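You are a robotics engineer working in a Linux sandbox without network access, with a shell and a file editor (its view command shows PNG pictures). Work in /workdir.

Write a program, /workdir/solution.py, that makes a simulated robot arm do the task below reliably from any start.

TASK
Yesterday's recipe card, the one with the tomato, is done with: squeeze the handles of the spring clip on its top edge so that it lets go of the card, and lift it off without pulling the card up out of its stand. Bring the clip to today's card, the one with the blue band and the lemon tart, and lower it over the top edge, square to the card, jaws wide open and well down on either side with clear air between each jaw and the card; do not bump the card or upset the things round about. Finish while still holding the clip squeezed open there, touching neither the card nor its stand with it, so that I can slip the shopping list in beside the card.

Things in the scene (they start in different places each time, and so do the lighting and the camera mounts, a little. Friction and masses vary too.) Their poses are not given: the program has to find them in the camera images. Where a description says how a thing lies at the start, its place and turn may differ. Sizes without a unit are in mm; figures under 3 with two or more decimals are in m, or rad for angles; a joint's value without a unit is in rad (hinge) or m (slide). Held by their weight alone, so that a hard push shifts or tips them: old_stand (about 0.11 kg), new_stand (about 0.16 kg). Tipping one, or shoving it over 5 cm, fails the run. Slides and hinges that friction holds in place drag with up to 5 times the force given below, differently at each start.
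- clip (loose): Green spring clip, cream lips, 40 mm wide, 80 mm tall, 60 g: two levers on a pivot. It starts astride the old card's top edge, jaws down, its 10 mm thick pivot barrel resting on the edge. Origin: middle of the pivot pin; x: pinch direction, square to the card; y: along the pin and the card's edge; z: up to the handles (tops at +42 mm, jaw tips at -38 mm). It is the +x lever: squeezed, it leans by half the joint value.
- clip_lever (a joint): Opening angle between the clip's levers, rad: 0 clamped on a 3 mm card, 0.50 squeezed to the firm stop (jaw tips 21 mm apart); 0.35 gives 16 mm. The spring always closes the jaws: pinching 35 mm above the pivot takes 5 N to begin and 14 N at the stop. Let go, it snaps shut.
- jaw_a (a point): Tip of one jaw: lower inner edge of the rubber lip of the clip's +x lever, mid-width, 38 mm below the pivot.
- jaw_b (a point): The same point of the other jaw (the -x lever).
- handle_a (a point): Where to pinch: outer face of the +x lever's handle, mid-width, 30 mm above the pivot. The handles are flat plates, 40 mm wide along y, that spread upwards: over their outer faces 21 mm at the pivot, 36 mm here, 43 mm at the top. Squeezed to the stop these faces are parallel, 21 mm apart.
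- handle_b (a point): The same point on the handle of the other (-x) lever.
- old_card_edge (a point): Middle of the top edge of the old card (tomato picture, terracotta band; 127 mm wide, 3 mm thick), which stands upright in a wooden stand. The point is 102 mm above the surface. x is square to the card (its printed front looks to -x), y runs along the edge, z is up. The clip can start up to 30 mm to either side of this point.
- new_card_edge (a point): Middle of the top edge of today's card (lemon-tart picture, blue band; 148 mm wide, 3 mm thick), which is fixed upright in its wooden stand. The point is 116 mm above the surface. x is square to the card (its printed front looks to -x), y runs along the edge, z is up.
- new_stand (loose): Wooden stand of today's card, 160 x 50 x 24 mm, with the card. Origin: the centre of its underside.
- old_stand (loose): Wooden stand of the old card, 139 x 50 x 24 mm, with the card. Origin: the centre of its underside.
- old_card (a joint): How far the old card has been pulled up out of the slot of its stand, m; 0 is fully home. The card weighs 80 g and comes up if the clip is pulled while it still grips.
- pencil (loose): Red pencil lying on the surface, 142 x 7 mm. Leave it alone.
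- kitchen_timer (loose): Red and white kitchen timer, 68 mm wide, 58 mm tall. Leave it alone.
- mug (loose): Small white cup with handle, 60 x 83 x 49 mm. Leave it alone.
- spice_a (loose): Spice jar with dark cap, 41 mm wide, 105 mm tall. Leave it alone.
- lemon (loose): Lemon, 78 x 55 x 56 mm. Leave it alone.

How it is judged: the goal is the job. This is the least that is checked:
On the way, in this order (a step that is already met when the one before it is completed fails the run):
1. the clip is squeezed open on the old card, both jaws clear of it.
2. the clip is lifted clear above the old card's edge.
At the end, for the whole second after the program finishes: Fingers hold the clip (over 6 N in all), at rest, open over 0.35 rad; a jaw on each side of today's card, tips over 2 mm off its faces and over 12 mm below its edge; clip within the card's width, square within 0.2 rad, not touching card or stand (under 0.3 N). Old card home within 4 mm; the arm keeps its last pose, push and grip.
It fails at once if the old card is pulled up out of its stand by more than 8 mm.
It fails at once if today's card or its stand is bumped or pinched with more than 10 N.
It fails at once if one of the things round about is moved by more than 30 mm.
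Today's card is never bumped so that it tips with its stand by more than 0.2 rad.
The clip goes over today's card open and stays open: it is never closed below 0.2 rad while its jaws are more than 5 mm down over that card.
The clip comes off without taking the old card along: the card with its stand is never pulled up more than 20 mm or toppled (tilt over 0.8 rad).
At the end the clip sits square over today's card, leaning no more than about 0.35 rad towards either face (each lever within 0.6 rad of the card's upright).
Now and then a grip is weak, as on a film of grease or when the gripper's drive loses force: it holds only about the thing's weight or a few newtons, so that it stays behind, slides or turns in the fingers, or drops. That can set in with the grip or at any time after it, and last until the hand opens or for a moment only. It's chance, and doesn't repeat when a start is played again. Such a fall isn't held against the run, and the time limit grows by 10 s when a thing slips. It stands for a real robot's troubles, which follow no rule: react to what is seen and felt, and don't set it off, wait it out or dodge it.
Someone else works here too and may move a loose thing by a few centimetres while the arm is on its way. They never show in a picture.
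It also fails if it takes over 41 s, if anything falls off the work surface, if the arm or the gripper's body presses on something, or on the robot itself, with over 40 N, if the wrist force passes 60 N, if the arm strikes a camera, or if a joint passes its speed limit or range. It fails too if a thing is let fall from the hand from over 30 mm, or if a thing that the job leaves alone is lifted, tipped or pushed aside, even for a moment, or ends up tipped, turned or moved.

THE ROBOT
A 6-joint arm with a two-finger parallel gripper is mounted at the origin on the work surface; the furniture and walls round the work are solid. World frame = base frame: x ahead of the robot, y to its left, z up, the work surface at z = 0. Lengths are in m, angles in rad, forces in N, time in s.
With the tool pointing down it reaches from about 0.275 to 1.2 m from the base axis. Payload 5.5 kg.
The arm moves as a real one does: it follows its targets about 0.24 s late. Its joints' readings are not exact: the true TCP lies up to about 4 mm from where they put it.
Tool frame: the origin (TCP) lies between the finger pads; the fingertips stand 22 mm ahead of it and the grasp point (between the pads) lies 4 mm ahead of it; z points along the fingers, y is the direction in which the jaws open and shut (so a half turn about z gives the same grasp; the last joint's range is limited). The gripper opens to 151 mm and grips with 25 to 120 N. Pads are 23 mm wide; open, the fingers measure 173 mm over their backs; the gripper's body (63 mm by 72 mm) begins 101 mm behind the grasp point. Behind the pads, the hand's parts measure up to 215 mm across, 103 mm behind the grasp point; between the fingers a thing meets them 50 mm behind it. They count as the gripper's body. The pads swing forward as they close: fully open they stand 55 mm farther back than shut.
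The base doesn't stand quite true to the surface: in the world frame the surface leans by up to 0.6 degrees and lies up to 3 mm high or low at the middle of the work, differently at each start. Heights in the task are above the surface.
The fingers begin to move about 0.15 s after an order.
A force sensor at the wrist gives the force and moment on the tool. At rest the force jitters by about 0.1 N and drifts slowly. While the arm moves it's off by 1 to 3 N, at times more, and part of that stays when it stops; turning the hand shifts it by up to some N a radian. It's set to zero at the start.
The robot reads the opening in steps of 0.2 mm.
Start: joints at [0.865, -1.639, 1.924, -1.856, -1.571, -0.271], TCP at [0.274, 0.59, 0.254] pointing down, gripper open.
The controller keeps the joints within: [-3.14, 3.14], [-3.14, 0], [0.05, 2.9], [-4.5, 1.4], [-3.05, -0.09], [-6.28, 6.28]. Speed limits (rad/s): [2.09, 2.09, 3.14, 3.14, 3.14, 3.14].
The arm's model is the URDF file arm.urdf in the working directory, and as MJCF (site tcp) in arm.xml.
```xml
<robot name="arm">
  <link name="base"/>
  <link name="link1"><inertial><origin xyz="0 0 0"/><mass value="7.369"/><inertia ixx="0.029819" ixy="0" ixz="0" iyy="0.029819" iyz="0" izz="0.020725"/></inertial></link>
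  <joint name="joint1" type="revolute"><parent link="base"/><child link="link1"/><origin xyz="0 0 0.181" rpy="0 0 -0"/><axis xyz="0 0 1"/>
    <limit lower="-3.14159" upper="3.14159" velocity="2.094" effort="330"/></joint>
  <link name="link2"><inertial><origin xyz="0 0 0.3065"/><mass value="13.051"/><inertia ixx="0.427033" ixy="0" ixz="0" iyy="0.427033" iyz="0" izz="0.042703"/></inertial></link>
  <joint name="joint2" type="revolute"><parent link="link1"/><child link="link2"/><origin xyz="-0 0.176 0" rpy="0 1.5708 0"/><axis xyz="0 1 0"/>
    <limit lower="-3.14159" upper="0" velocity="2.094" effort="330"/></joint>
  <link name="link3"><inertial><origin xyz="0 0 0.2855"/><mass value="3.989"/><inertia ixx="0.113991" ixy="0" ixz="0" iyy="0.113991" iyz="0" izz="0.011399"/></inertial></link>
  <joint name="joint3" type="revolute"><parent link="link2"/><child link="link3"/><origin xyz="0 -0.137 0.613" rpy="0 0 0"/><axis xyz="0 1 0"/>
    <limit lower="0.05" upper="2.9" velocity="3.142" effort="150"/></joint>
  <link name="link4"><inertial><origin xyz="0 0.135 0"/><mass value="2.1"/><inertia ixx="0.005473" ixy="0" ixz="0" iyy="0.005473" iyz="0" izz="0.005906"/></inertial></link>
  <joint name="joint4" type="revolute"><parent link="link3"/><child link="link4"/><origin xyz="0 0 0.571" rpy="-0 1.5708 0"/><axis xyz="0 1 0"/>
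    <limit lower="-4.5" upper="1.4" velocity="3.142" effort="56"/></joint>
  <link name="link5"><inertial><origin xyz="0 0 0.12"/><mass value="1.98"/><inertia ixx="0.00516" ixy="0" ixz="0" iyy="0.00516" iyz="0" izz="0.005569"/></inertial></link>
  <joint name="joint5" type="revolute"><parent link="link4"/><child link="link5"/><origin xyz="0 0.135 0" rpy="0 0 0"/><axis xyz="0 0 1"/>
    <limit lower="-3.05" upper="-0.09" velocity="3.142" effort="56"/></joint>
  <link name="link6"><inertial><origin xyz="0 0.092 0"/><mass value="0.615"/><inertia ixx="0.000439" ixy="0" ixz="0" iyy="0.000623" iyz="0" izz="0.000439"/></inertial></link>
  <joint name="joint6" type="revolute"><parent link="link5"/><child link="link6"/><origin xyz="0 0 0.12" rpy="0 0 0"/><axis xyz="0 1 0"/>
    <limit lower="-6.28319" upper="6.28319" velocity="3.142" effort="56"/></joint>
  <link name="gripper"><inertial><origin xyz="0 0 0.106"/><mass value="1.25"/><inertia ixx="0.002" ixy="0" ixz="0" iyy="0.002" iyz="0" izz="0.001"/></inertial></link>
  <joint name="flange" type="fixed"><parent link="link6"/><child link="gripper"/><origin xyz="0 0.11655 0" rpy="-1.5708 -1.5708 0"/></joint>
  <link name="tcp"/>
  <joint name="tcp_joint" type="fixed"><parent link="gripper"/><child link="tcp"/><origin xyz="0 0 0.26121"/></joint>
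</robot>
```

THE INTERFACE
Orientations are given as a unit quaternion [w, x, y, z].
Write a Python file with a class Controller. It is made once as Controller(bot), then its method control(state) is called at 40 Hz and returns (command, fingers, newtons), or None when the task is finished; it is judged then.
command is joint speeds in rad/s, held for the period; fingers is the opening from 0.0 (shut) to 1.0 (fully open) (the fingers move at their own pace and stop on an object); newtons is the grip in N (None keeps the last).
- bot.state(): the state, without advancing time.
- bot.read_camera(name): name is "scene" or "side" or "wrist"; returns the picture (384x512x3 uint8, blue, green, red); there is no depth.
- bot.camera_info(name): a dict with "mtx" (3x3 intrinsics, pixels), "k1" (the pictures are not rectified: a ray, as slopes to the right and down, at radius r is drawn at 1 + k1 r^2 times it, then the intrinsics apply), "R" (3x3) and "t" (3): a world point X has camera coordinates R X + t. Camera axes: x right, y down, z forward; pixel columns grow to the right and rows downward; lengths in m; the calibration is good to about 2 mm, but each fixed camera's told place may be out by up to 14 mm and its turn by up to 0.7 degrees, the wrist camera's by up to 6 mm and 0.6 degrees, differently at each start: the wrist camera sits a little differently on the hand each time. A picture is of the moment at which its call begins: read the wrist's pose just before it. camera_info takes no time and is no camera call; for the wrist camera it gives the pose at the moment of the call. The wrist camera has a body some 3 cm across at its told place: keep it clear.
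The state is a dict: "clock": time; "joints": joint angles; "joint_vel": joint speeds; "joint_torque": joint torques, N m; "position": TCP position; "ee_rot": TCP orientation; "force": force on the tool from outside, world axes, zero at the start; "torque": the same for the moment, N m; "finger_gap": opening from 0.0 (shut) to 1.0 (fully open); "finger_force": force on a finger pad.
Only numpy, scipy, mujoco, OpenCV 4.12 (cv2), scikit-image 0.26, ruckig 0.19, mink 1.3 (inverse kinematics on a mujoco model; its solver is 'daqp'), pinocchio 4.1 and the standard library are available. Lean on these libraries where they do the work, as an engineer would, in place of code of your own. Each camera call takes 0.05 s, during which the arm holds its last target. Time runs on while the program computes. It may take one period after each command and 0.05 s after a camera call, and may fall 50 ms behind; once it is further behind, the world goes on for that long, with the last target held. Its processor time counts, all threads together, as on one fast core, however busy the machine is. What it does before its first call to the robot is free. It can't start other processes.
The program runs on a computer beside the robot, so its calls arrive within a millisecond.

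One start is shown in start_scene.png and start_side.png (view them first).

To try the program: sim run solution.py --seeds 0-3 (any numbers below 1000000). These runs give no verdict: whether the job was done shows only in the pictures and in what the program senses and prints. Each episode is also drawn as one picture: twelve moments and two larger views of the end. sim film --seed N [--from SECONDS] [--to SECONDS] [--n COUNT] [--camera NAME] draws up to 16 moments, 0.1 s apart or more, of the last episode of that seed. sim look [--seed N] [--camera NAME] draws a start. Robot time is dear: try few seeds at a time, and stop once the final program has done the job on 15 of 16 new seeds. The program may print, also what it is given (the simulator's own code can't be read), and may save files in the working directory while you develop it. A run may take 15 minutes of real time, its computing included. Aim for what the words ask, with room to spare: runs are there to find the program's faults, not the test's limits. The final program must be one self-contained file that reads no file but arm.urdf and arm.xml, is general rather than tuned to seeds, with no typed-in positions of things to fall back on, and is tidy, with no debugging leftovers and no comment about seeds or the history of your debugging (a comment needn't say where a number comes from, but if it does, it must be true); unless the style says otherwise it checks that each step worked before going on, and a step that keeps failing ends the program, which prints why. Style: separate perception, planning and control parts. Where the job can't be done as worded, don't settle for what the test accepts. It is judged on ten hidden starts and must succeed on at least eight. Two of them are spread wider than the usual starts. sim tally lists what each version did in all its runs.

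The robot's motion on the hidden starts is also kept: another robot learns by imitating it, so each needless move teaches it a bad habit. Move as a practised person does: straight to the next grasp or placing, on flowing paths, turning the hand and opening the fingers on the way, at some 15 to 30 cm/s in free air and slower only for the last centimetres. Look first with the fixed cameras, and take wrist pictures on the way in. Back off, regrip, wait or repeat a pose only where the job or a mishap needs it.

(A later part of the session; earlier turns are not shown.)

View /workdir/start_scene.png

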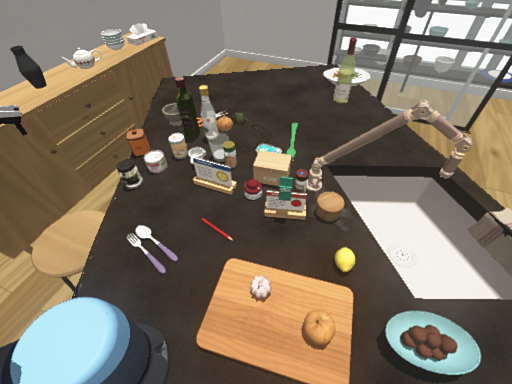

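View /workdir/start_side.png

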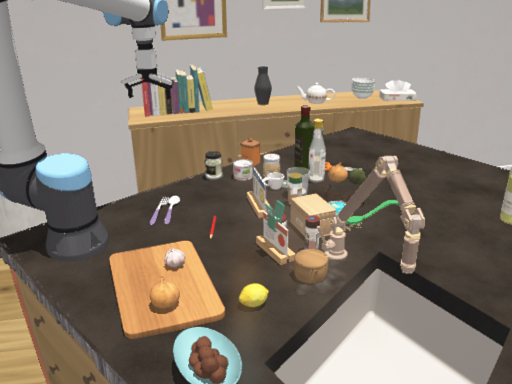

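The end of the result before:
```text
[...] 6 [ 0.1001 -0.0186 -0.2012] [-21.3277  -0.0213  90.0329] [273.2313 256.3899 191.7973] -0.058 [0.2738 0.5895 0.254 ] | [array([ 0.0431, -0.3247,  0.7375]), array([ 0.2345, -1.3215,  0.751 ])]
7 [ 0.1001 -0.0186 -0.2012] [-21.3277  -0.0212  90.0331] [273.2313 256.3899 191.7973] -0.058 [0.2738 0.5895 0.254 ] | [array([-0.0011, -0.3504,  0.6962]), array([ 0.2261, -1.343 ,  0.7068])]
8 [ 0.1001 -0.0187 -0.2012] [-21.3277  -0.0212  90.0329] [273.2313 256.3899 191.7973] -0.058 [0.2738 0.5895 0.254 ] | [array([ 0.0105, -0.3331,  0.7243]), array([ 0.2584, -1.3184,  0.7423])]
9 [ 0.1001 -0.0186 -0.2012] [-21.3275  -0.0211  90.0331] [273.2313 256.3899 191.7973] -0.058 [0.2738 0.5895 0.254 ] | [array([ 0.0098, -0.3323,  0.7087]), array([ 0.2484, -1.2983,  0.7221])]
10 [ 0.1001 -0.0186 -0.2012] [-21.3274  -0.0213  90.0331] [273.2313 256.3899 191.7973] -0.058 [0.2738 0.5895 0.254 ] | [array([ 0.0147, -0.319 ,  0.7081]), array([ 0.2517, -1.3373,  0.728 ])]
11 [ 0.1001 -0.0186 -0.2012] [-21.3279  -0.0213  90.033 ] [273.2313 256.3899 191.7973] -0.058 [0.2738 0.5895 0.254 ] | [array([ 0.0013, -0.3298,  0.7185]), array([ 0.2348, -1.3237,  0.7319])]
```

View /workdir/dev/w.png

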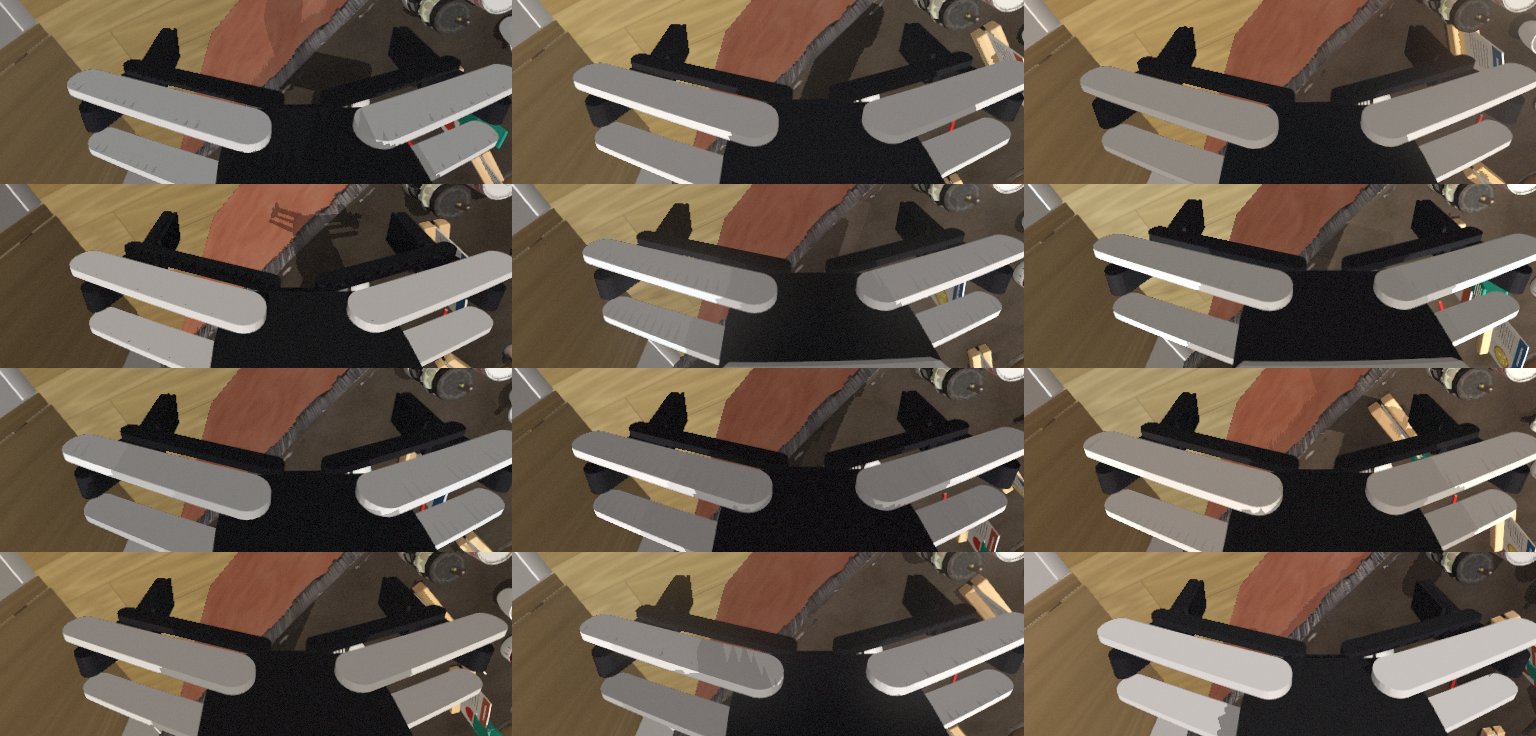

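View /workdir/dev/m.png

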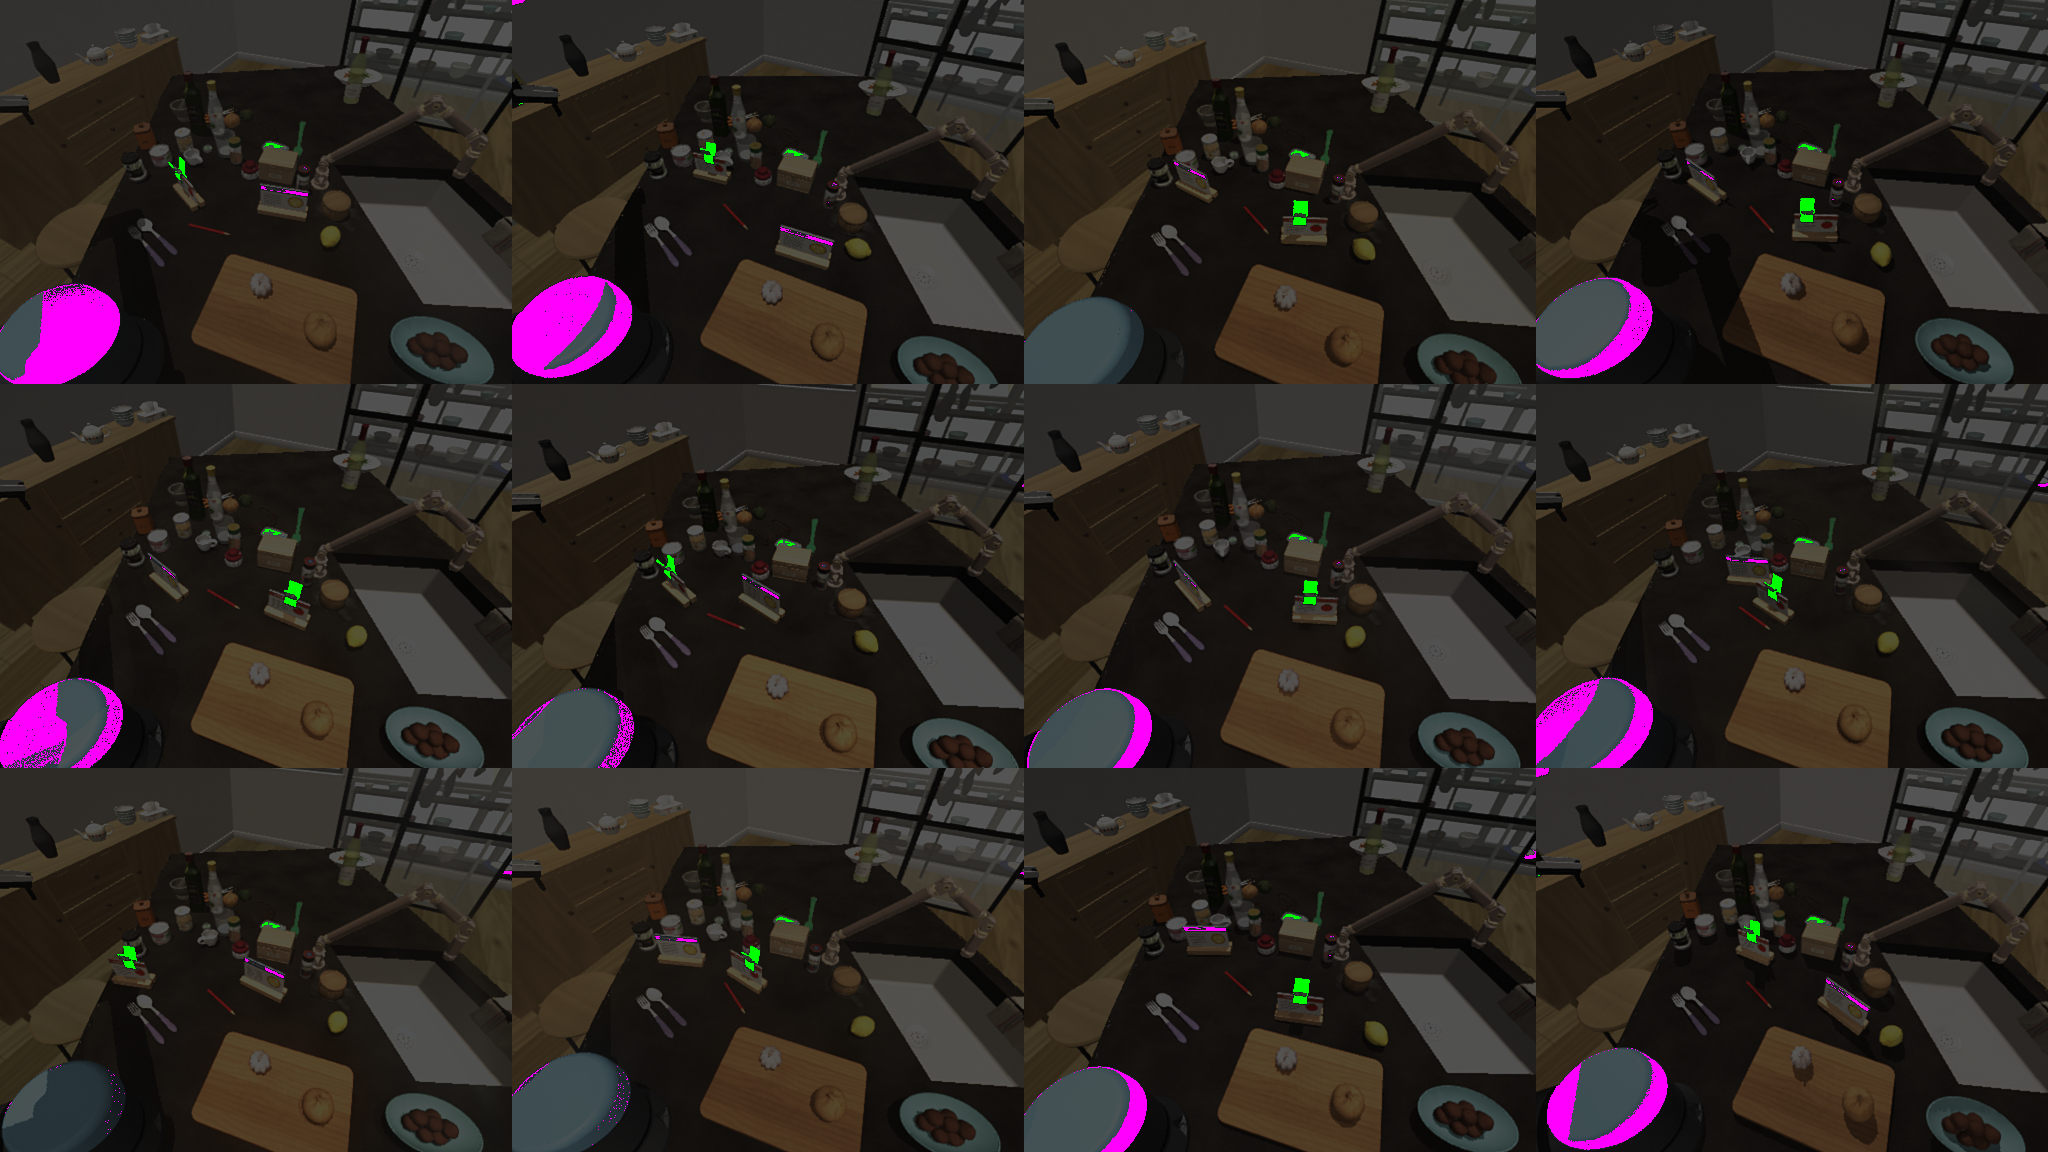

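```bash
cd /workdir; cat > dev/explore.py <<'E'
import numpy as np, cv2, pickle, os, mujoco
from scipy.spatial.transform import Rotation as Ro
m=mujoco.MjModel.from_xml_path('/workdir/arm.xml'); d=mujoco.MjData(m)
def fk(q):
    d.qpos[:]=q; mujoco.mj_kinematics(m,d); mujoco.mj_comPos(m,d); return d.site_xpos[0].copy(), d.site_xmat[0].reshape(3,3).copy()
def Rt(a): return np.array([[np.cos(a),np.sin(a),0],[np.sin(a),-np.cos(a),0],[0,0,-1.]])
def ik(p,R,q):
    q=q.copy(); J=np.zeros((6,6))
    for i in range(6):
        p0,R0=fk(q); mujoco.mj_jacSite(m,d,J[:3],J[3:],0)
        q+=np.linalg.solve(J,np.r_[p-p0,Ro.from_matrix(R@R0.T).as_rotvec()])
    return q
def back(ci,uv,z):
    u=(uv-ci['mtx'][:2,2])/ci['mtx'][0,0]; r=u.copy()
    for i in range(8): r=u/(1+ci['k1']*(r**2).sum(1,keepdims=True))
    D=np.c_[r,np.ones(len(r))]@ci['R']; c=-ci['R'].T@ci['t']; return c+D*((z-c[2])/D[:,2:])
def blob(ci,mask,z):
    n,l,s,c=cv2.connectedComponentsWithStats(cv2.dilate(mask,np.ones((3,3))))
    best=None
    for i in range(1,n):
        P=back(ci,np.argwhere((l==i)&(mask>0))[:,::-1].astype(float),z); c=P.mean(0)
        if .35<c[0]<.75 and abs(c[1])<.4 and (best is None or len(P)>len(best)): best=P
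    return best
class Controller:
    def __init__(s,bot): s.bot=bot; s.g=s.run(); s.log=[]; s.pics=[]; s.f=1.; s.N=40
    def control(s,st):
        s.st=st
        try: v=next(s.g)
        except StopIteration:
            pickle.dump((s.log,s.pics),open('/workdir/dev/ex.pkl','wb')); return None
        s.log.append((st,v,s.q.copy(),s.f)); return v,s.f,s.N
    def pic(s,n='wrist',tag=''):
        st=s.bot.state(); ci=s.bot.camera_info(n); im=s.bot.read_camera(n); s.pics.append((n,tag,st,ci,im)); return im,ci
    def move(s,p,a,T,pics=0):
        p0,a0=s.p,s.a; n=int(T*40); p=np.array(p)
        for i in range(1,n+1):
            u=i/n; u=u**3*(10-15*u+6*u*u)
            q=ik(p0+(p-p0)*u,Rt(a0+(a-a0)*u),s.q); v=(q-s.q)*40; s.q=q
            if pics and i%pics==0: s.pic(tag='mv')
            yield v
        s.p,s.a=p,a
    def wait(s,T):
        for i in range(int(T*40)): yield np.zeros(6)
    def run(s):
        s.q=s.st['joints'].copy(); s.p,R=fk(s.q); s.a=np.arctan2(R[1,0],R[0,0])
        s.pic(tag='start'); s.pic('side'); im,ci=s.pic('scene'); h=cv2.cvtColor(im,cv2.COLOR_BGR2HSV)
        c=blob(ci,cv2.inRange(h,(74,110,50),(88,255,255)),.11).mean(0)
        B=blob(ci,cv2.inRange(h,(100,90,35),(118,255,255)),.105); b=B.mean(0)
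        print(c,b)
        s.f=.5
        yield from s.move([c[0],c[1],.26],np.pi/2,2.5,pics=20)
        yield from s.wait(.8); s.pic(tag='above'); print(s.st['joints']-s.q)
        yield from s.move([c[0],c[1],.19],np.pi/2,1)
        yield from s.wait(.6); s.pic(tag='above2')
        for f in (.4,.28,.14,0,.5):
            s.f=f; yield from s.wait(.8); s.pic(tag=f'f{f}')
        yield from s.move([c[0]-.1,c[1],.2],np.pi,1.5)
        yield from s.move([c[0]-.1,c[1],.14],np.pi,.7)
        yield from s.wait(.6); s.pic(tag='front')
        yield from s.move([c[0]-.03,c[1],.2],np.pi,.8)
        yield from s.wait(.6); s.pic(tag='front')
        yield from s.move([b[0]-.07,b[1],.2],np.pi,1.8)
        yield from s.wait(.6); s.pic(tag='front')
        yield from s.move([b[0],b[1],.23],np.pi/2,1.5)
        yield from s.wait(.6); s.pic(tag='aboveb')
        yield from s.move([b[0],b[1],.17],np.pi/2,1)
        yield from s.wait(.6); s.pic(tag='aboveb')
E
sim run dev/explore.py --seeds 1; cat > dev/b.py <<'E'
import pickle,cv2,numpy as np
log,pics=pickle.load(open('dev/ex.pkl','rb'))
T=[]
for n,tag,st,ci,im in pics:
    if n=='wrist':
        im=im.copy(); cv2.putText(im,f'{len(T)} {tag} {st["finger_gap"]:.3f}',(5,20),0,.6,(0,255,255)); T.append(im)
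while len(T)%4: T.append(T[0]*0)
cv2.imwrite('dev/m.png',np.vstack([np.hstack(T[i:i+4]) for i in range(0,len(T),4)]))
for st,v,q,f in log[:135]: print(f"{st['clock']:.3f} v{v[0]:.3f} qc{q[0]:.4f} q{st['joints'][0]:.4f} qd{st['joint_vel'][0]:.3f} {st['finger_gap']:.3f}",st['force'].round(2))
E
python dev/b.py
```

View /workdir/dev/m.png

```text
seed 1: ran (21.5 s)
  peaks (forces smoothed over 0.04 s; joint_speed as a share of its limit): {'wrist_N': 2.31, 'joint_speed': 0.64}
  printed:
    [ 0.49983527 -0.15778922  0.11      ] [0.50362298 0.21994767 0.105     ]
    [ 1.49763091e-05 -9.30515593e-06  7.96095146e-06  3.77759455e-06
      3.98362598e-07  2.14742680e-05]
seed 1 drawn, picture: /workdir/pics/film_13_1.png
1 run
0.000 v-0.001 qc0.8650 q0.8650 qd-0.001 1.000 [0. 0. 0.]
0.175 v-0.003 qc0.8649 q0.8650 qd-0.000 1.000 [ 0.02 -0.02 -0.1 ]
0.200 v-0.008 qc0.8647 q0.8650 qd-0.002 1.000 [-0.05 -0.04 -0.1 ]
0.225 v-0.014 qc0.8644 q0.8650 qd-0.000 1.000 [-0.03 -0.06 -0.1 ]
0.250 v-0.023 qc0.8638 q0.8650 qd-0.002 1.000 [-0.02  0.04 -0.2 ]
0.275 v-0.034 qc0.8629 q0.8650 qd0.001 1.000 [-0.02 -0.   -0.17]
0.300 v-0.047 qc0.8618 q0.8649 qd-0.001 1.000 [-0.07  0.08  0.02]
0.325 v-0.061 qc0.8602 q0.8648 qd0.001 0.986 [-0.02  0.24  0.2 ]
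0.350 v-0.077 qc0.8583 q0.8647 qd-0.006 0.970 [-0.05  0.35  0.23]
0.375 v-0.094 qc0.8560 q0.8645 qd-0.013 0.953 [-0.31  0.23 -0.33]
0.400 v-0.113 qc0.8531 q0.8642 qd-0.017 0.933 [0.09 0.37 0.19]
0.425 v-0.133 qc0.8498 q0.8638 qd-0.020 0.913 [-0.18  0.7   0.18]
0.450 v-0.155 qc0.8459 q0.8631 qd-0.032 0.891 [-0.37  0.82  0.17]
0.475 v-0.177 qc0.8415 q0.8623 qd-0.040 0.867 [0.07 1.17 0.25]
0.500 v-0.201 qc0.8365 q0.8612 qd-0.051 0.842 [-0.14  1.38  0.44]
0.525 v-0.226 qc0.8308 q0.8598 qd-0.058 0.815 [-0.35  1.55  0.37]
0.550 v-0.253 qc0.8245 q0.8582 qd-0.073 0.788 [0.1  1.58 0.46]
0.575 v-0.280 qc0.8175 q0.8561 qd-0.090 0.758 [0.47 1.64 0.81]
0.600 v-0.309 qc0.8098 q0.8537 qd-0.105 0.727 [-0.08  1.28 -0.22]
0.625 v-0.339 qc0.8013 q0.8509 qd-0.119 0.696 [-0.29  1.76 -0.16]
0.700 v-0.370 qc0.7920 q0.8398 qd-0.161 0.594 [ 0.35 -0.1  -1.4 ]
0.725 v-0.402 qc0.7820 q0.8358 qd-0.158 0.563 [-0.11 -0.01 -2.11]
0.750 v-0.435 qc0.7711 q0.8319 qd-0.162 0.534 [ 0.18  1.31 -1.96]
0.775 v-0.470 qc0.7594 q0.8276 qd-0.175 0.509 [-0.08  1.69 -1.64]
0.800 v-0.505 qc0.7468 q0.8229 qd-0.198 0.501 [-0.59  0.68 -0.02]
0.825 v-0.542 qc0.7332 q0.8177 qd-0.222 0.501 [-0.6   1.57 -0.5 ]
0.850 v-0.580 qc0.7187 q0.8117 qd-0.253 0.501 [-0.99  1.04 -0.4 ]
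0.875 v-0.618 qc0.7033 q0.8051 qd-0.280 0.499 [-0.69  1.64 -0.09]
0.900 v-0.658 qc0.6868 q0.7977 qd-0.314 0.499 [-0.41  2.15  0.07]
0.925 v-0.699 qc0.6693 q0.7894 qd-0.347 0.499 [-1.4   1.79 -1.19]
0.950 v-0.741 qc0.6508 q0.7803 qd-0.385 0.499 [-0.15  1.82 -0.09]
0.975 v-0.784 qc0.6312 q0.7704 qd-0.414 0.499 [ 0.84  1.32 -0.38]
1.000 v-0.827 qc0.6105 q0.7596 qd-0.449 0.499 [-0.4   0.93  1.31]
1.025 v-0.871 qc0.5887 q0.7479 qd-0.486 0.499 [-1.09  1.28  0.05]
1.050 v-0.916 qc0.5658 q0.7352 qd-0.521 0.499 [-1.81  1.23  1.44]
1.075 v-0.961 qc0.5418 q0.7216 qd-0.561 0.499 [-1.81  2.33  0.67]
1.100 v-1.005 qc0.5167 q0.7071 qd-0.602 0.499 [-2.03  1.61 -0.26]
1.125 v-1.050 qc0.4905 q0.6915 qd-0.640 0.499 [-1.22  1.32 -0.51]
1.150 v-1.093 qc0.4631 q0.6750 qd-0.680 0.499 [-2.14  0.37 -2.23]
1.175 v-1.136 qc0.4347 q0.6574 qd-0.722 0.499 [-2.35  0.84 -2.27]
1.250 v-1.177 qc0.4053 q0.5995 qd-0.780 0.499 [ 1.05 -1.25  0.42]
1.275 v-1.217 qc0.3749 q0.5806 qd-0.735 0.499 [ 1.52 -0.18  1.31]
1.300 v-1.254 qc0.3435 q0.5624 qd-0.726 0.499 [-0.54  0.06  2.27]
1.325 v-1.289 qc0.3113 q0.5441 qd-0.744 0.499 [0.56 1.04 0.85]
1.350 v-1.320 qc0.2783 q0.5250 qd-0.777 0.499 [-0.59  1.4   0.73]
1.375 v-1.347 qc0.2446 q0.5049 qd-0.828 0.499 [0.8  2.73 0.82]
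1.400 v-1.370 qc0.2104 q0.4836 qd-0.883 0.499 [ 0.87  2.35 -0.91]
1.425 v-1.389 qc0.1756 q0.4609 qd-0.933 0.499 [ 2.71  2.79 -1.18]
1.450 v-1.402 qc0.1406 q0.4368 qd-0.990 0.499 [ 1.89  3.07 -0.85]
1.475 v-1.410 qc0.1053 q0.4114 qd-1.039 0.499 [0.69 3.01 0.32]
1.500 v-1.412 qc0.0700 q0.3848 qd-1.089 0.499 [-0.37  1.32 -0.46]
1.525 v-1.409 qc0.0348 q0.3570 qd-1.134 0.499 [0.04 1.36 0.71]
1.550 v-1.399 qc-0.0002 q0.3281 qd-1.174 0.499 [-0.51  2.33  0.24]
1.575 v-1.385 qc-0.0348 q0.2982 qd-1.212 0.499 [-0.62  2.81 -1.8 ]
1.600 v-1.364 qc-0.0689 q0.2675 qd-1.246 0.499 [-1.34  3.9  -2.1 ]
1.625 v-1.339 qc-0.1023 q0.2361 qd-1.271 0.499 [-1.05  2.51 -1.63]
1.650 v-1.308 qc-0.1351 q0.2040 qd-1.294 0.499 [-1.26  3.35 -0.84]
1.675 v-1.274 qc-0.1669 q0.1715 qd-1.309 0.499 [-2.2   1.79  0.58]
1.700 v-1.236 qc-0.1978 q0.1387 qd-1.320 0.499 [-1.56 -0.65 -0.93]
1.725 v-1.194 qc-0.2276 q0.1056 qd-1.324 0.499 [-1.62  0.1  -0.07]
1.800 v-1.150 qc-0.2564 q0.0075 qd-1.240 0.499 [ 0.03 -0.57  2.12]
1.825 v-1.104 qc-0.2840 q-0.0222 qd-1.140 0.499 [ 2.52 -0.93  2.46]
1.850 v-1.057 qc-0.3104 q-0.0498 qd-1.072 0.499 [ 1.58 -0.08  3.74]
1.875 v-1.008 qc-0.3356 q-0.0762 qd-1.045 0.499 [0.3  1.31 2.55]
1.900 v-0.960 qc-0.3596 q-0.1021 qd-1.027 0.499 [0.42 1.15 1.78]
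1.925 v-0.911 qc-0.3824 q-0.1277 qd-1.019 0.499 [1.4  0.52 0.69]
1.950 v-0.862 qc-0.4039 q-0.1532 qd-1.017 0.499 [ 1.95  1.9  -1.1 ]
1.975 v-0.814 qc-0.4243 q-0.1785 qd-1.009 0.499 [-0.24  1.53  0.48]
2.000 v-0.767 qc-0.4435 q-0.2037 qd-1.001 0.499 [ 0.06  1.05 -0.98]
2.025 v-0.721 qc-0.4615 q-0.2285 qd-0.990 0.499 [-0.38  0.39 -0.73]
2.050 v-0.677 qc-0.4784 q-0.2531 qd-0.973 0.499 [-0.08  0.68  0.36]
2.075 v-0.633 qc-0.4943 q-0.2771 qd-0.951 0.499 [ 1.7   0.92 -0.07]
2.100 v-0.592 qc-0.5090 q-0.3006 qd-0.928 0.499 [ 0.22  0.59 -0.51]
2.125 v-0.551 qc-0.5228 q-0.3234 qd-0.900 0.499 [-0.63  2.44  0.18]
2.150 v-0.512 qc-0.5356 q-0.3454 qd-0.867 0.499 [ 0.98  2.39 -0.7 ]
2.175 v-0.475 qc-0.5475 q-0.3667 qd-0.837 0.499 [ 3.04  2.16 -0.61]
2.200 v-0.439 qc-0.5585 q-0.3871 qd-0.797 0.499 [ 1.95  1.33 -2.03]
2.225 v-0.405 qc-0.5686 q-0.4067 qd-0.765 0.499 [ 3.53  1.13 -0.66]
2.250 v-0.372 qc-0.5779 q-0.4254 qd-0.730 0.499 [ 2.9   0.44 -1.12]
2.275 v-0.341 qc-0.5865 q-0.4431 qd-0.691 0.499 [2.55 0.22 1.41]
2.350 v-0.311 qc-0.5942 q-0.4905 qd-0.562 0.499 [ 1.15 -1.07  0.95]
2.375 v-0.283 qc-0.6013 q-0.5038 qd-0.502 0.499 [ 1.15 -1.11  1.33]
2.400 v-0.256 qc-0.6077 q-0.5158 qd-0.456 0.499 [ 1.22 -2.09  1.6 ]
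2.425 v-0.230 qc-0.6134 q-0.5268 qd-0.424 0.499 [ 0.19 -1.47  0.12]
2.450 v-0.205 qc-0.6186 q-0.5370 qd-0.395 0.499 [ 0.27 -1.75  0.3 ]
2.475 v-0.182 qc-0.6231 q-0.5465 qd-0.373 0.499 [ 0.45 -0.34 -0.63]
2.500 v-0.160 qc-0.6271 q-0.5555 qd-0.349 0.499 [1.18 0.58 0.08]
2.525 v-0.139 qc-0.6306 q-0.5641 qd-0.328 0.499 [-0.24  0.95  1.33]
2.550 v-0.119 qc-0.6336 q-0.5721 qd-0.310 0.499 [ 0.41  0.24 -0.85]
2.575 v-0.101 qc-0.6361 q-0.5796 qd-0.291 0.499 [ 0.61  1.09 -0.54]
2.600 v-0.084 qc-0.6382 q-0.5866 qd-0.270 0.499 [-0.14  0.49  0.54]
2.625 v-0.069 qc-0.6399 q-0.5932 qd-0.252 0.499 [0.67 0.26 1.24]
2.650 v-0.054 qc-0.6413 q-0.5992 qd-0.233 0.499 [ 0.97 -0.15  0.94]
2.675 v-0.042 qc-0.6423 q-0.6048 qd-0.214 0.499 [ 1.07 -0.58  1.14]
2.700 v-0.030 qc-0.6431 q-0.6099 qd-0.195 0.499 [ 0.55 -1.33  0.85]
2.725 v-0.021 qc-0.6436 q-0.6145 qd-0.174 0.499 [ 0.71 -1.65  0.5 ]
2.750 v-0.013 qc-0.6439 q-0.6186 qd-0.156 0.499 [ 0.55 -0.8   1.16]
2.775 v-0.007 qc-0.6441 q-0.6223 qd-0.142 0.499 [-0.05 -0.41  0.99]
2.800 v-0.003 qc-0.6442 q-0.6256 qd-0.124 0.499 [ 0.27 -0.52  0.86]
2.825 v-0.000 qc-0.6442 q-0.6285 qd-0.109 0.499 [ 0.43 -0.6   0.46]
2.900 v0.000 qc-0.6442 q-0.6350 qd-0.069 0.499 [-0.14  0.09 -0.06]
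2.925 v0.000 qc-0.6442 q-0.6366 qd-0.057 0.499 [-0.13 -0.27  0.08]
2.950 v0.000 qc-0.6442 q-0.6379 qd-0.049 0.499 [-0.48 -0.24  0.2 ]
2.975 v0.000 qc-0.6442 q-0.6390 qd-0.041 0.499 [-0.34  0.04 -0.12]
3.000 v0.000 qc-0.6442 q-0.6399 qd-0.037 0.499 [-0.18 -0.14 -0.06]
3.025 v0.000 qc-0.6442 q-0.6407 qd-0.030 0.499 [ 0.54 -0.2   0.32]
3.050 v0.000 qc-0.6442 q-0.6413 qd-0.023 0.499 [ 0.44 -0.15 -0.16]
3.075 v0.000 qc-0.6442 q-0.6418 qd-0.019 0.499 [0.22 0.19 0.04]
3.100 v0.000 qc-0.6442 q-0.6422 qd-0.014 0.499 [0.1  0.35 0.02]
3.125 v0.000 qc-0.6442 q-0.6426 qd-0.013 0.499 [0.3  0.27 0.22]
3.150 v0.000 qc-0.6442 q-0.6429 qd-0.010 0.499 [0.48 0.6  0.14]
3.175 v0.000 qc-0.6442 q-0.6431 qd-0.006 0.499 [ 0.44  0.39 -0.03]
3.200 v0.000 qc-0.6442 q-0.6433 qd-0.009 0.499 [ 0.62  0.52 -0.16]
3.225 v0.000 qc-0.6442 q-0.6435 qd-0.009 0.499 [ 0.63  0.49 -0.1 ]
3.250 v0.000 qc-0.6442 q-0.6436 qd-0.006 0.499 [ 0.62  0.68 -0.22]
3.275 v0.000 qc-0.6442 q-0.6437 qd-0.005 0.499 [ 0.53  0.51 -0.16]
3.300 v0.000 qc-0.6442 q-0.6438 qd-0.005 0.499 [ 0.18  0.35 -0.04]
3.325 v0.000 qc-0.6442 q-0.6439 qd-0.001 0.499 [0.23 0.54 0.04]
3.350 v0.000 qc-0.6442 q-0.6439 qd-0.003 0.499 [0.1  0.27 0.06]
3.375 v0.000 qc-0.6442 q-0.6440 qd0.001 0.499 [ 0.13  0.59 -0.02]
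3.400 v0.000 qc-0.6442 q-0.6440 qd-0.003 0.499 [0.23 0.51 0.22]
3.425 v0.000 qc-0.6442 q-0.6440 qd-0.001 0.499 [0.32 0.7  0.1 ]
3.450 v0.000 qc-0.6442 q-0.6441 qd-0.002 0.499 [0.13 0.74 0.1 ]
3.475 v0.000 qc-0.6442 q-0.6441 qd-0.002 0.499 [0.38 0.55 0.09]
3.500 v0.000 qc-0.6442 q-0.6441 qd-0.003 0.499 [0.25 0.72 0.04]
3.525 v0.000 qc-0.6442 q-0.6441 qd-0.002 0.499 [0.22 0.56 0.16]
3.550 v0.000 qc-0.6442 q-0.6441 qd0.002 0.499 [0.4  0.76 0.05]
3.575 v0.000 qc-0.6442 q-0.6441 qd0.000 0.499 [0.4  0.57 0.03]
3.600 v0.000 qc-0.6442 q-0.6441 qd0.003 0.499 [ 0.34  0.67 -0.15]
3.625 v0.000 qc-0.6442 q-0.6441 qd0.004 0.499 [ 0.34  0.62 -0.02]
3.650 v0.000 qc-0.6442 q-0.6441 qd0.001 0.499 [ 0.26  0.67 -0.05]
3.675 v0.000 qc-0.6442 q-0.6442 qd0.004 0.499 [0.3  0.56 0.08]
3.700 v-0.000 qc-0.6442 q-0.6442 qd0.001 0.499 [ 0.31  0.6  -0.03]
3.775 v0.000 qc-0.6442 q-0.6442 qd-0.001 0.499 [0.32 0.64 0.01]
3.800 v-0.000 qc-0.6442 q-0.6442 qd0.001 0.499 [ 0.39  0.68 -0.05]
```

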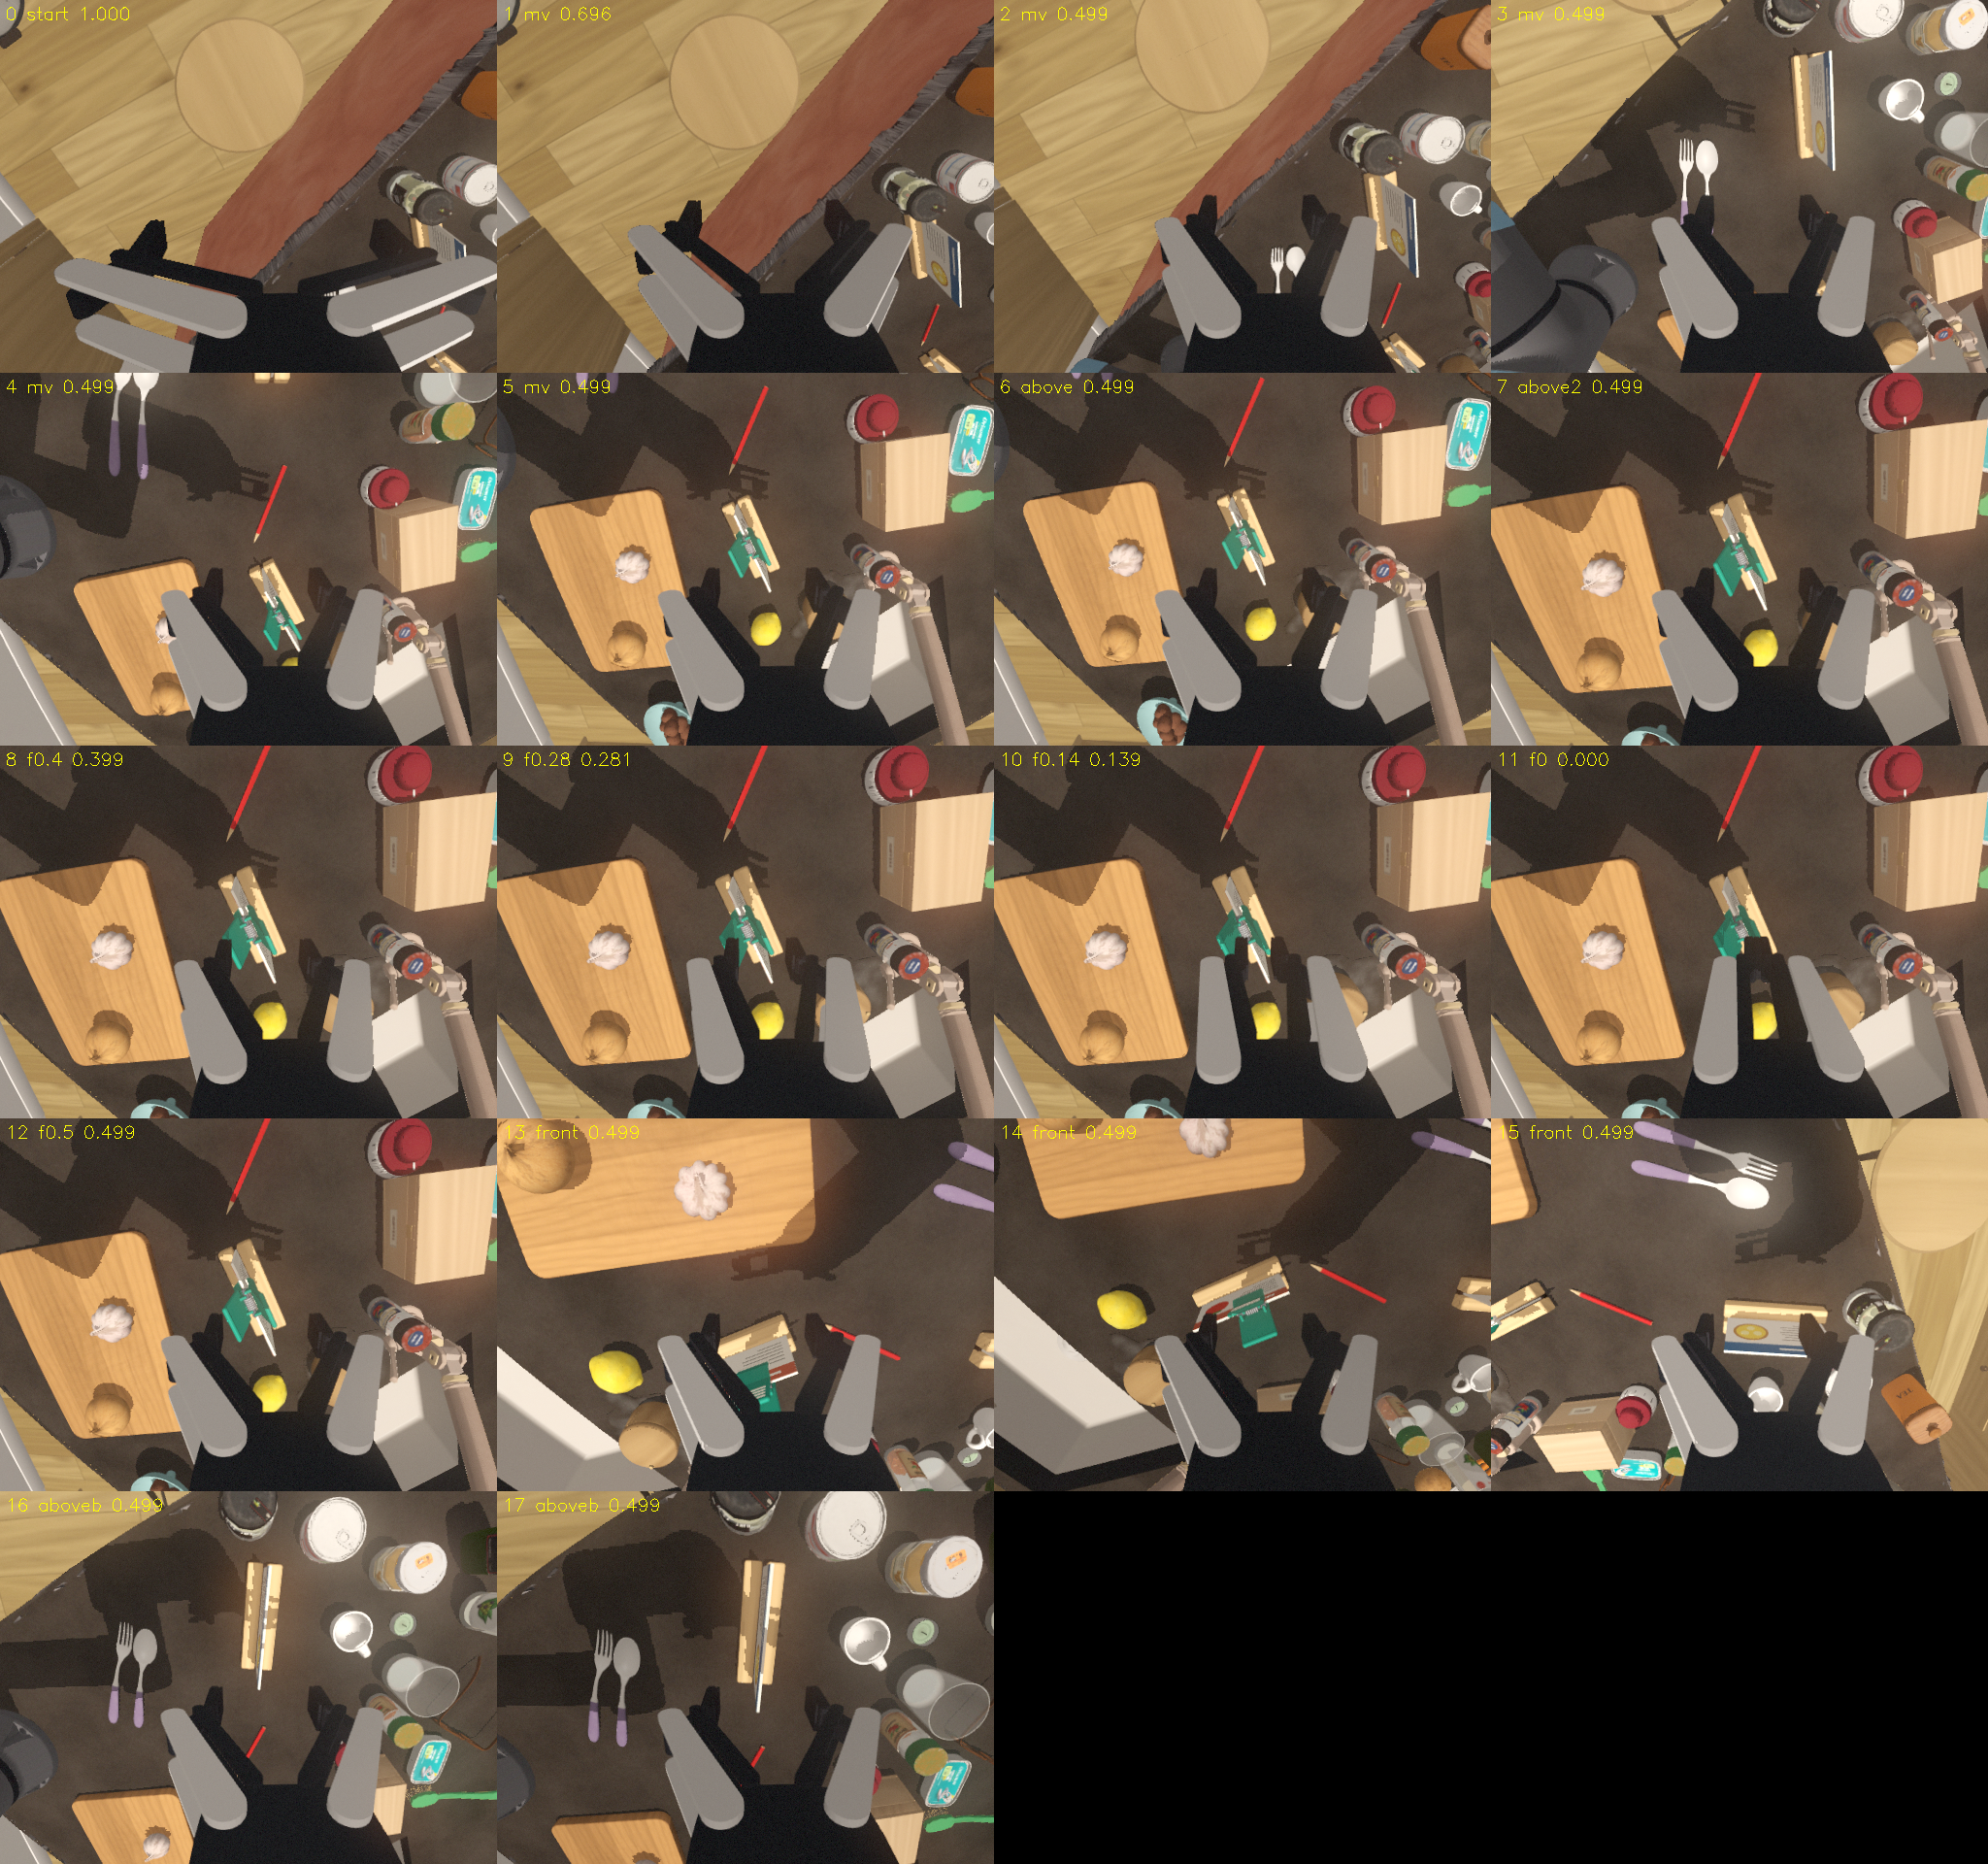

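```bash
cd /workdir; cat > dev/b.py <<'E'
import pickle,cv2,numpy as np
from scipy.optimize import least_squares
log,pics=pickle.load(open('dev/ex.pkl','rb'))
W=[p for p in pics if p[0]=='wrist']
def z(i,x,y): return cv2.resize(W[i][4][y:y+160,x:x+130],None,fx=5,fy=5,interpolation=cv2.INTER_NEAREST)
cv2.imwrite('dev/m.png',np.vstack([np.hstack([z(7,190,105),z(14,190,130),z(13,200,180)]),np.hstack([z(17,210,70),z(15,225,150),z(3,270,35)])]))
t=np.array([l[0]['clock'] for l in log]);q=np.array([l[0]['joints'] for l in log]);qc=np.array([l[2] for l in log])
# target as function of time: ramp over the period following each command
tt=np.arange(0,t[-1],.001)
tk=[];qk=[]
for i in range(1,len(t)-1):
    tk+=[t[i+1]-.025,t[i+1]-1e-6]; qk+=[qc[i-1],qc[i]]
qk=np.array(qk)
from scipy.signal import lfilter
for j in (0,2,5):
    u=np.interp(tt,tk,qk[:,j])-q[0,j]
    def f(p):
        y=u
        for tau in p[1:]:
            a=np.exp(-.001/tau); y=lfilter([1-a],[1,-a],y)
        return np.interp(t-p[0],tt,y)+q[0,j]-q[:,j]
    r=least_squares(f,[.03,.12,.08]); print(r.x,np.abs(r.fun).max())
E
python dev/b.py
```

View /workdir/dev/m.png

```text
[0.03854528 0.12124671 0.07164217] 0.0001173383977496334
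[0.04298923 0.12533444 0.06322937] 0.0002716094014147963
[0.03667377 0.12452246 0.07023579] 0.00021886525574354998
```

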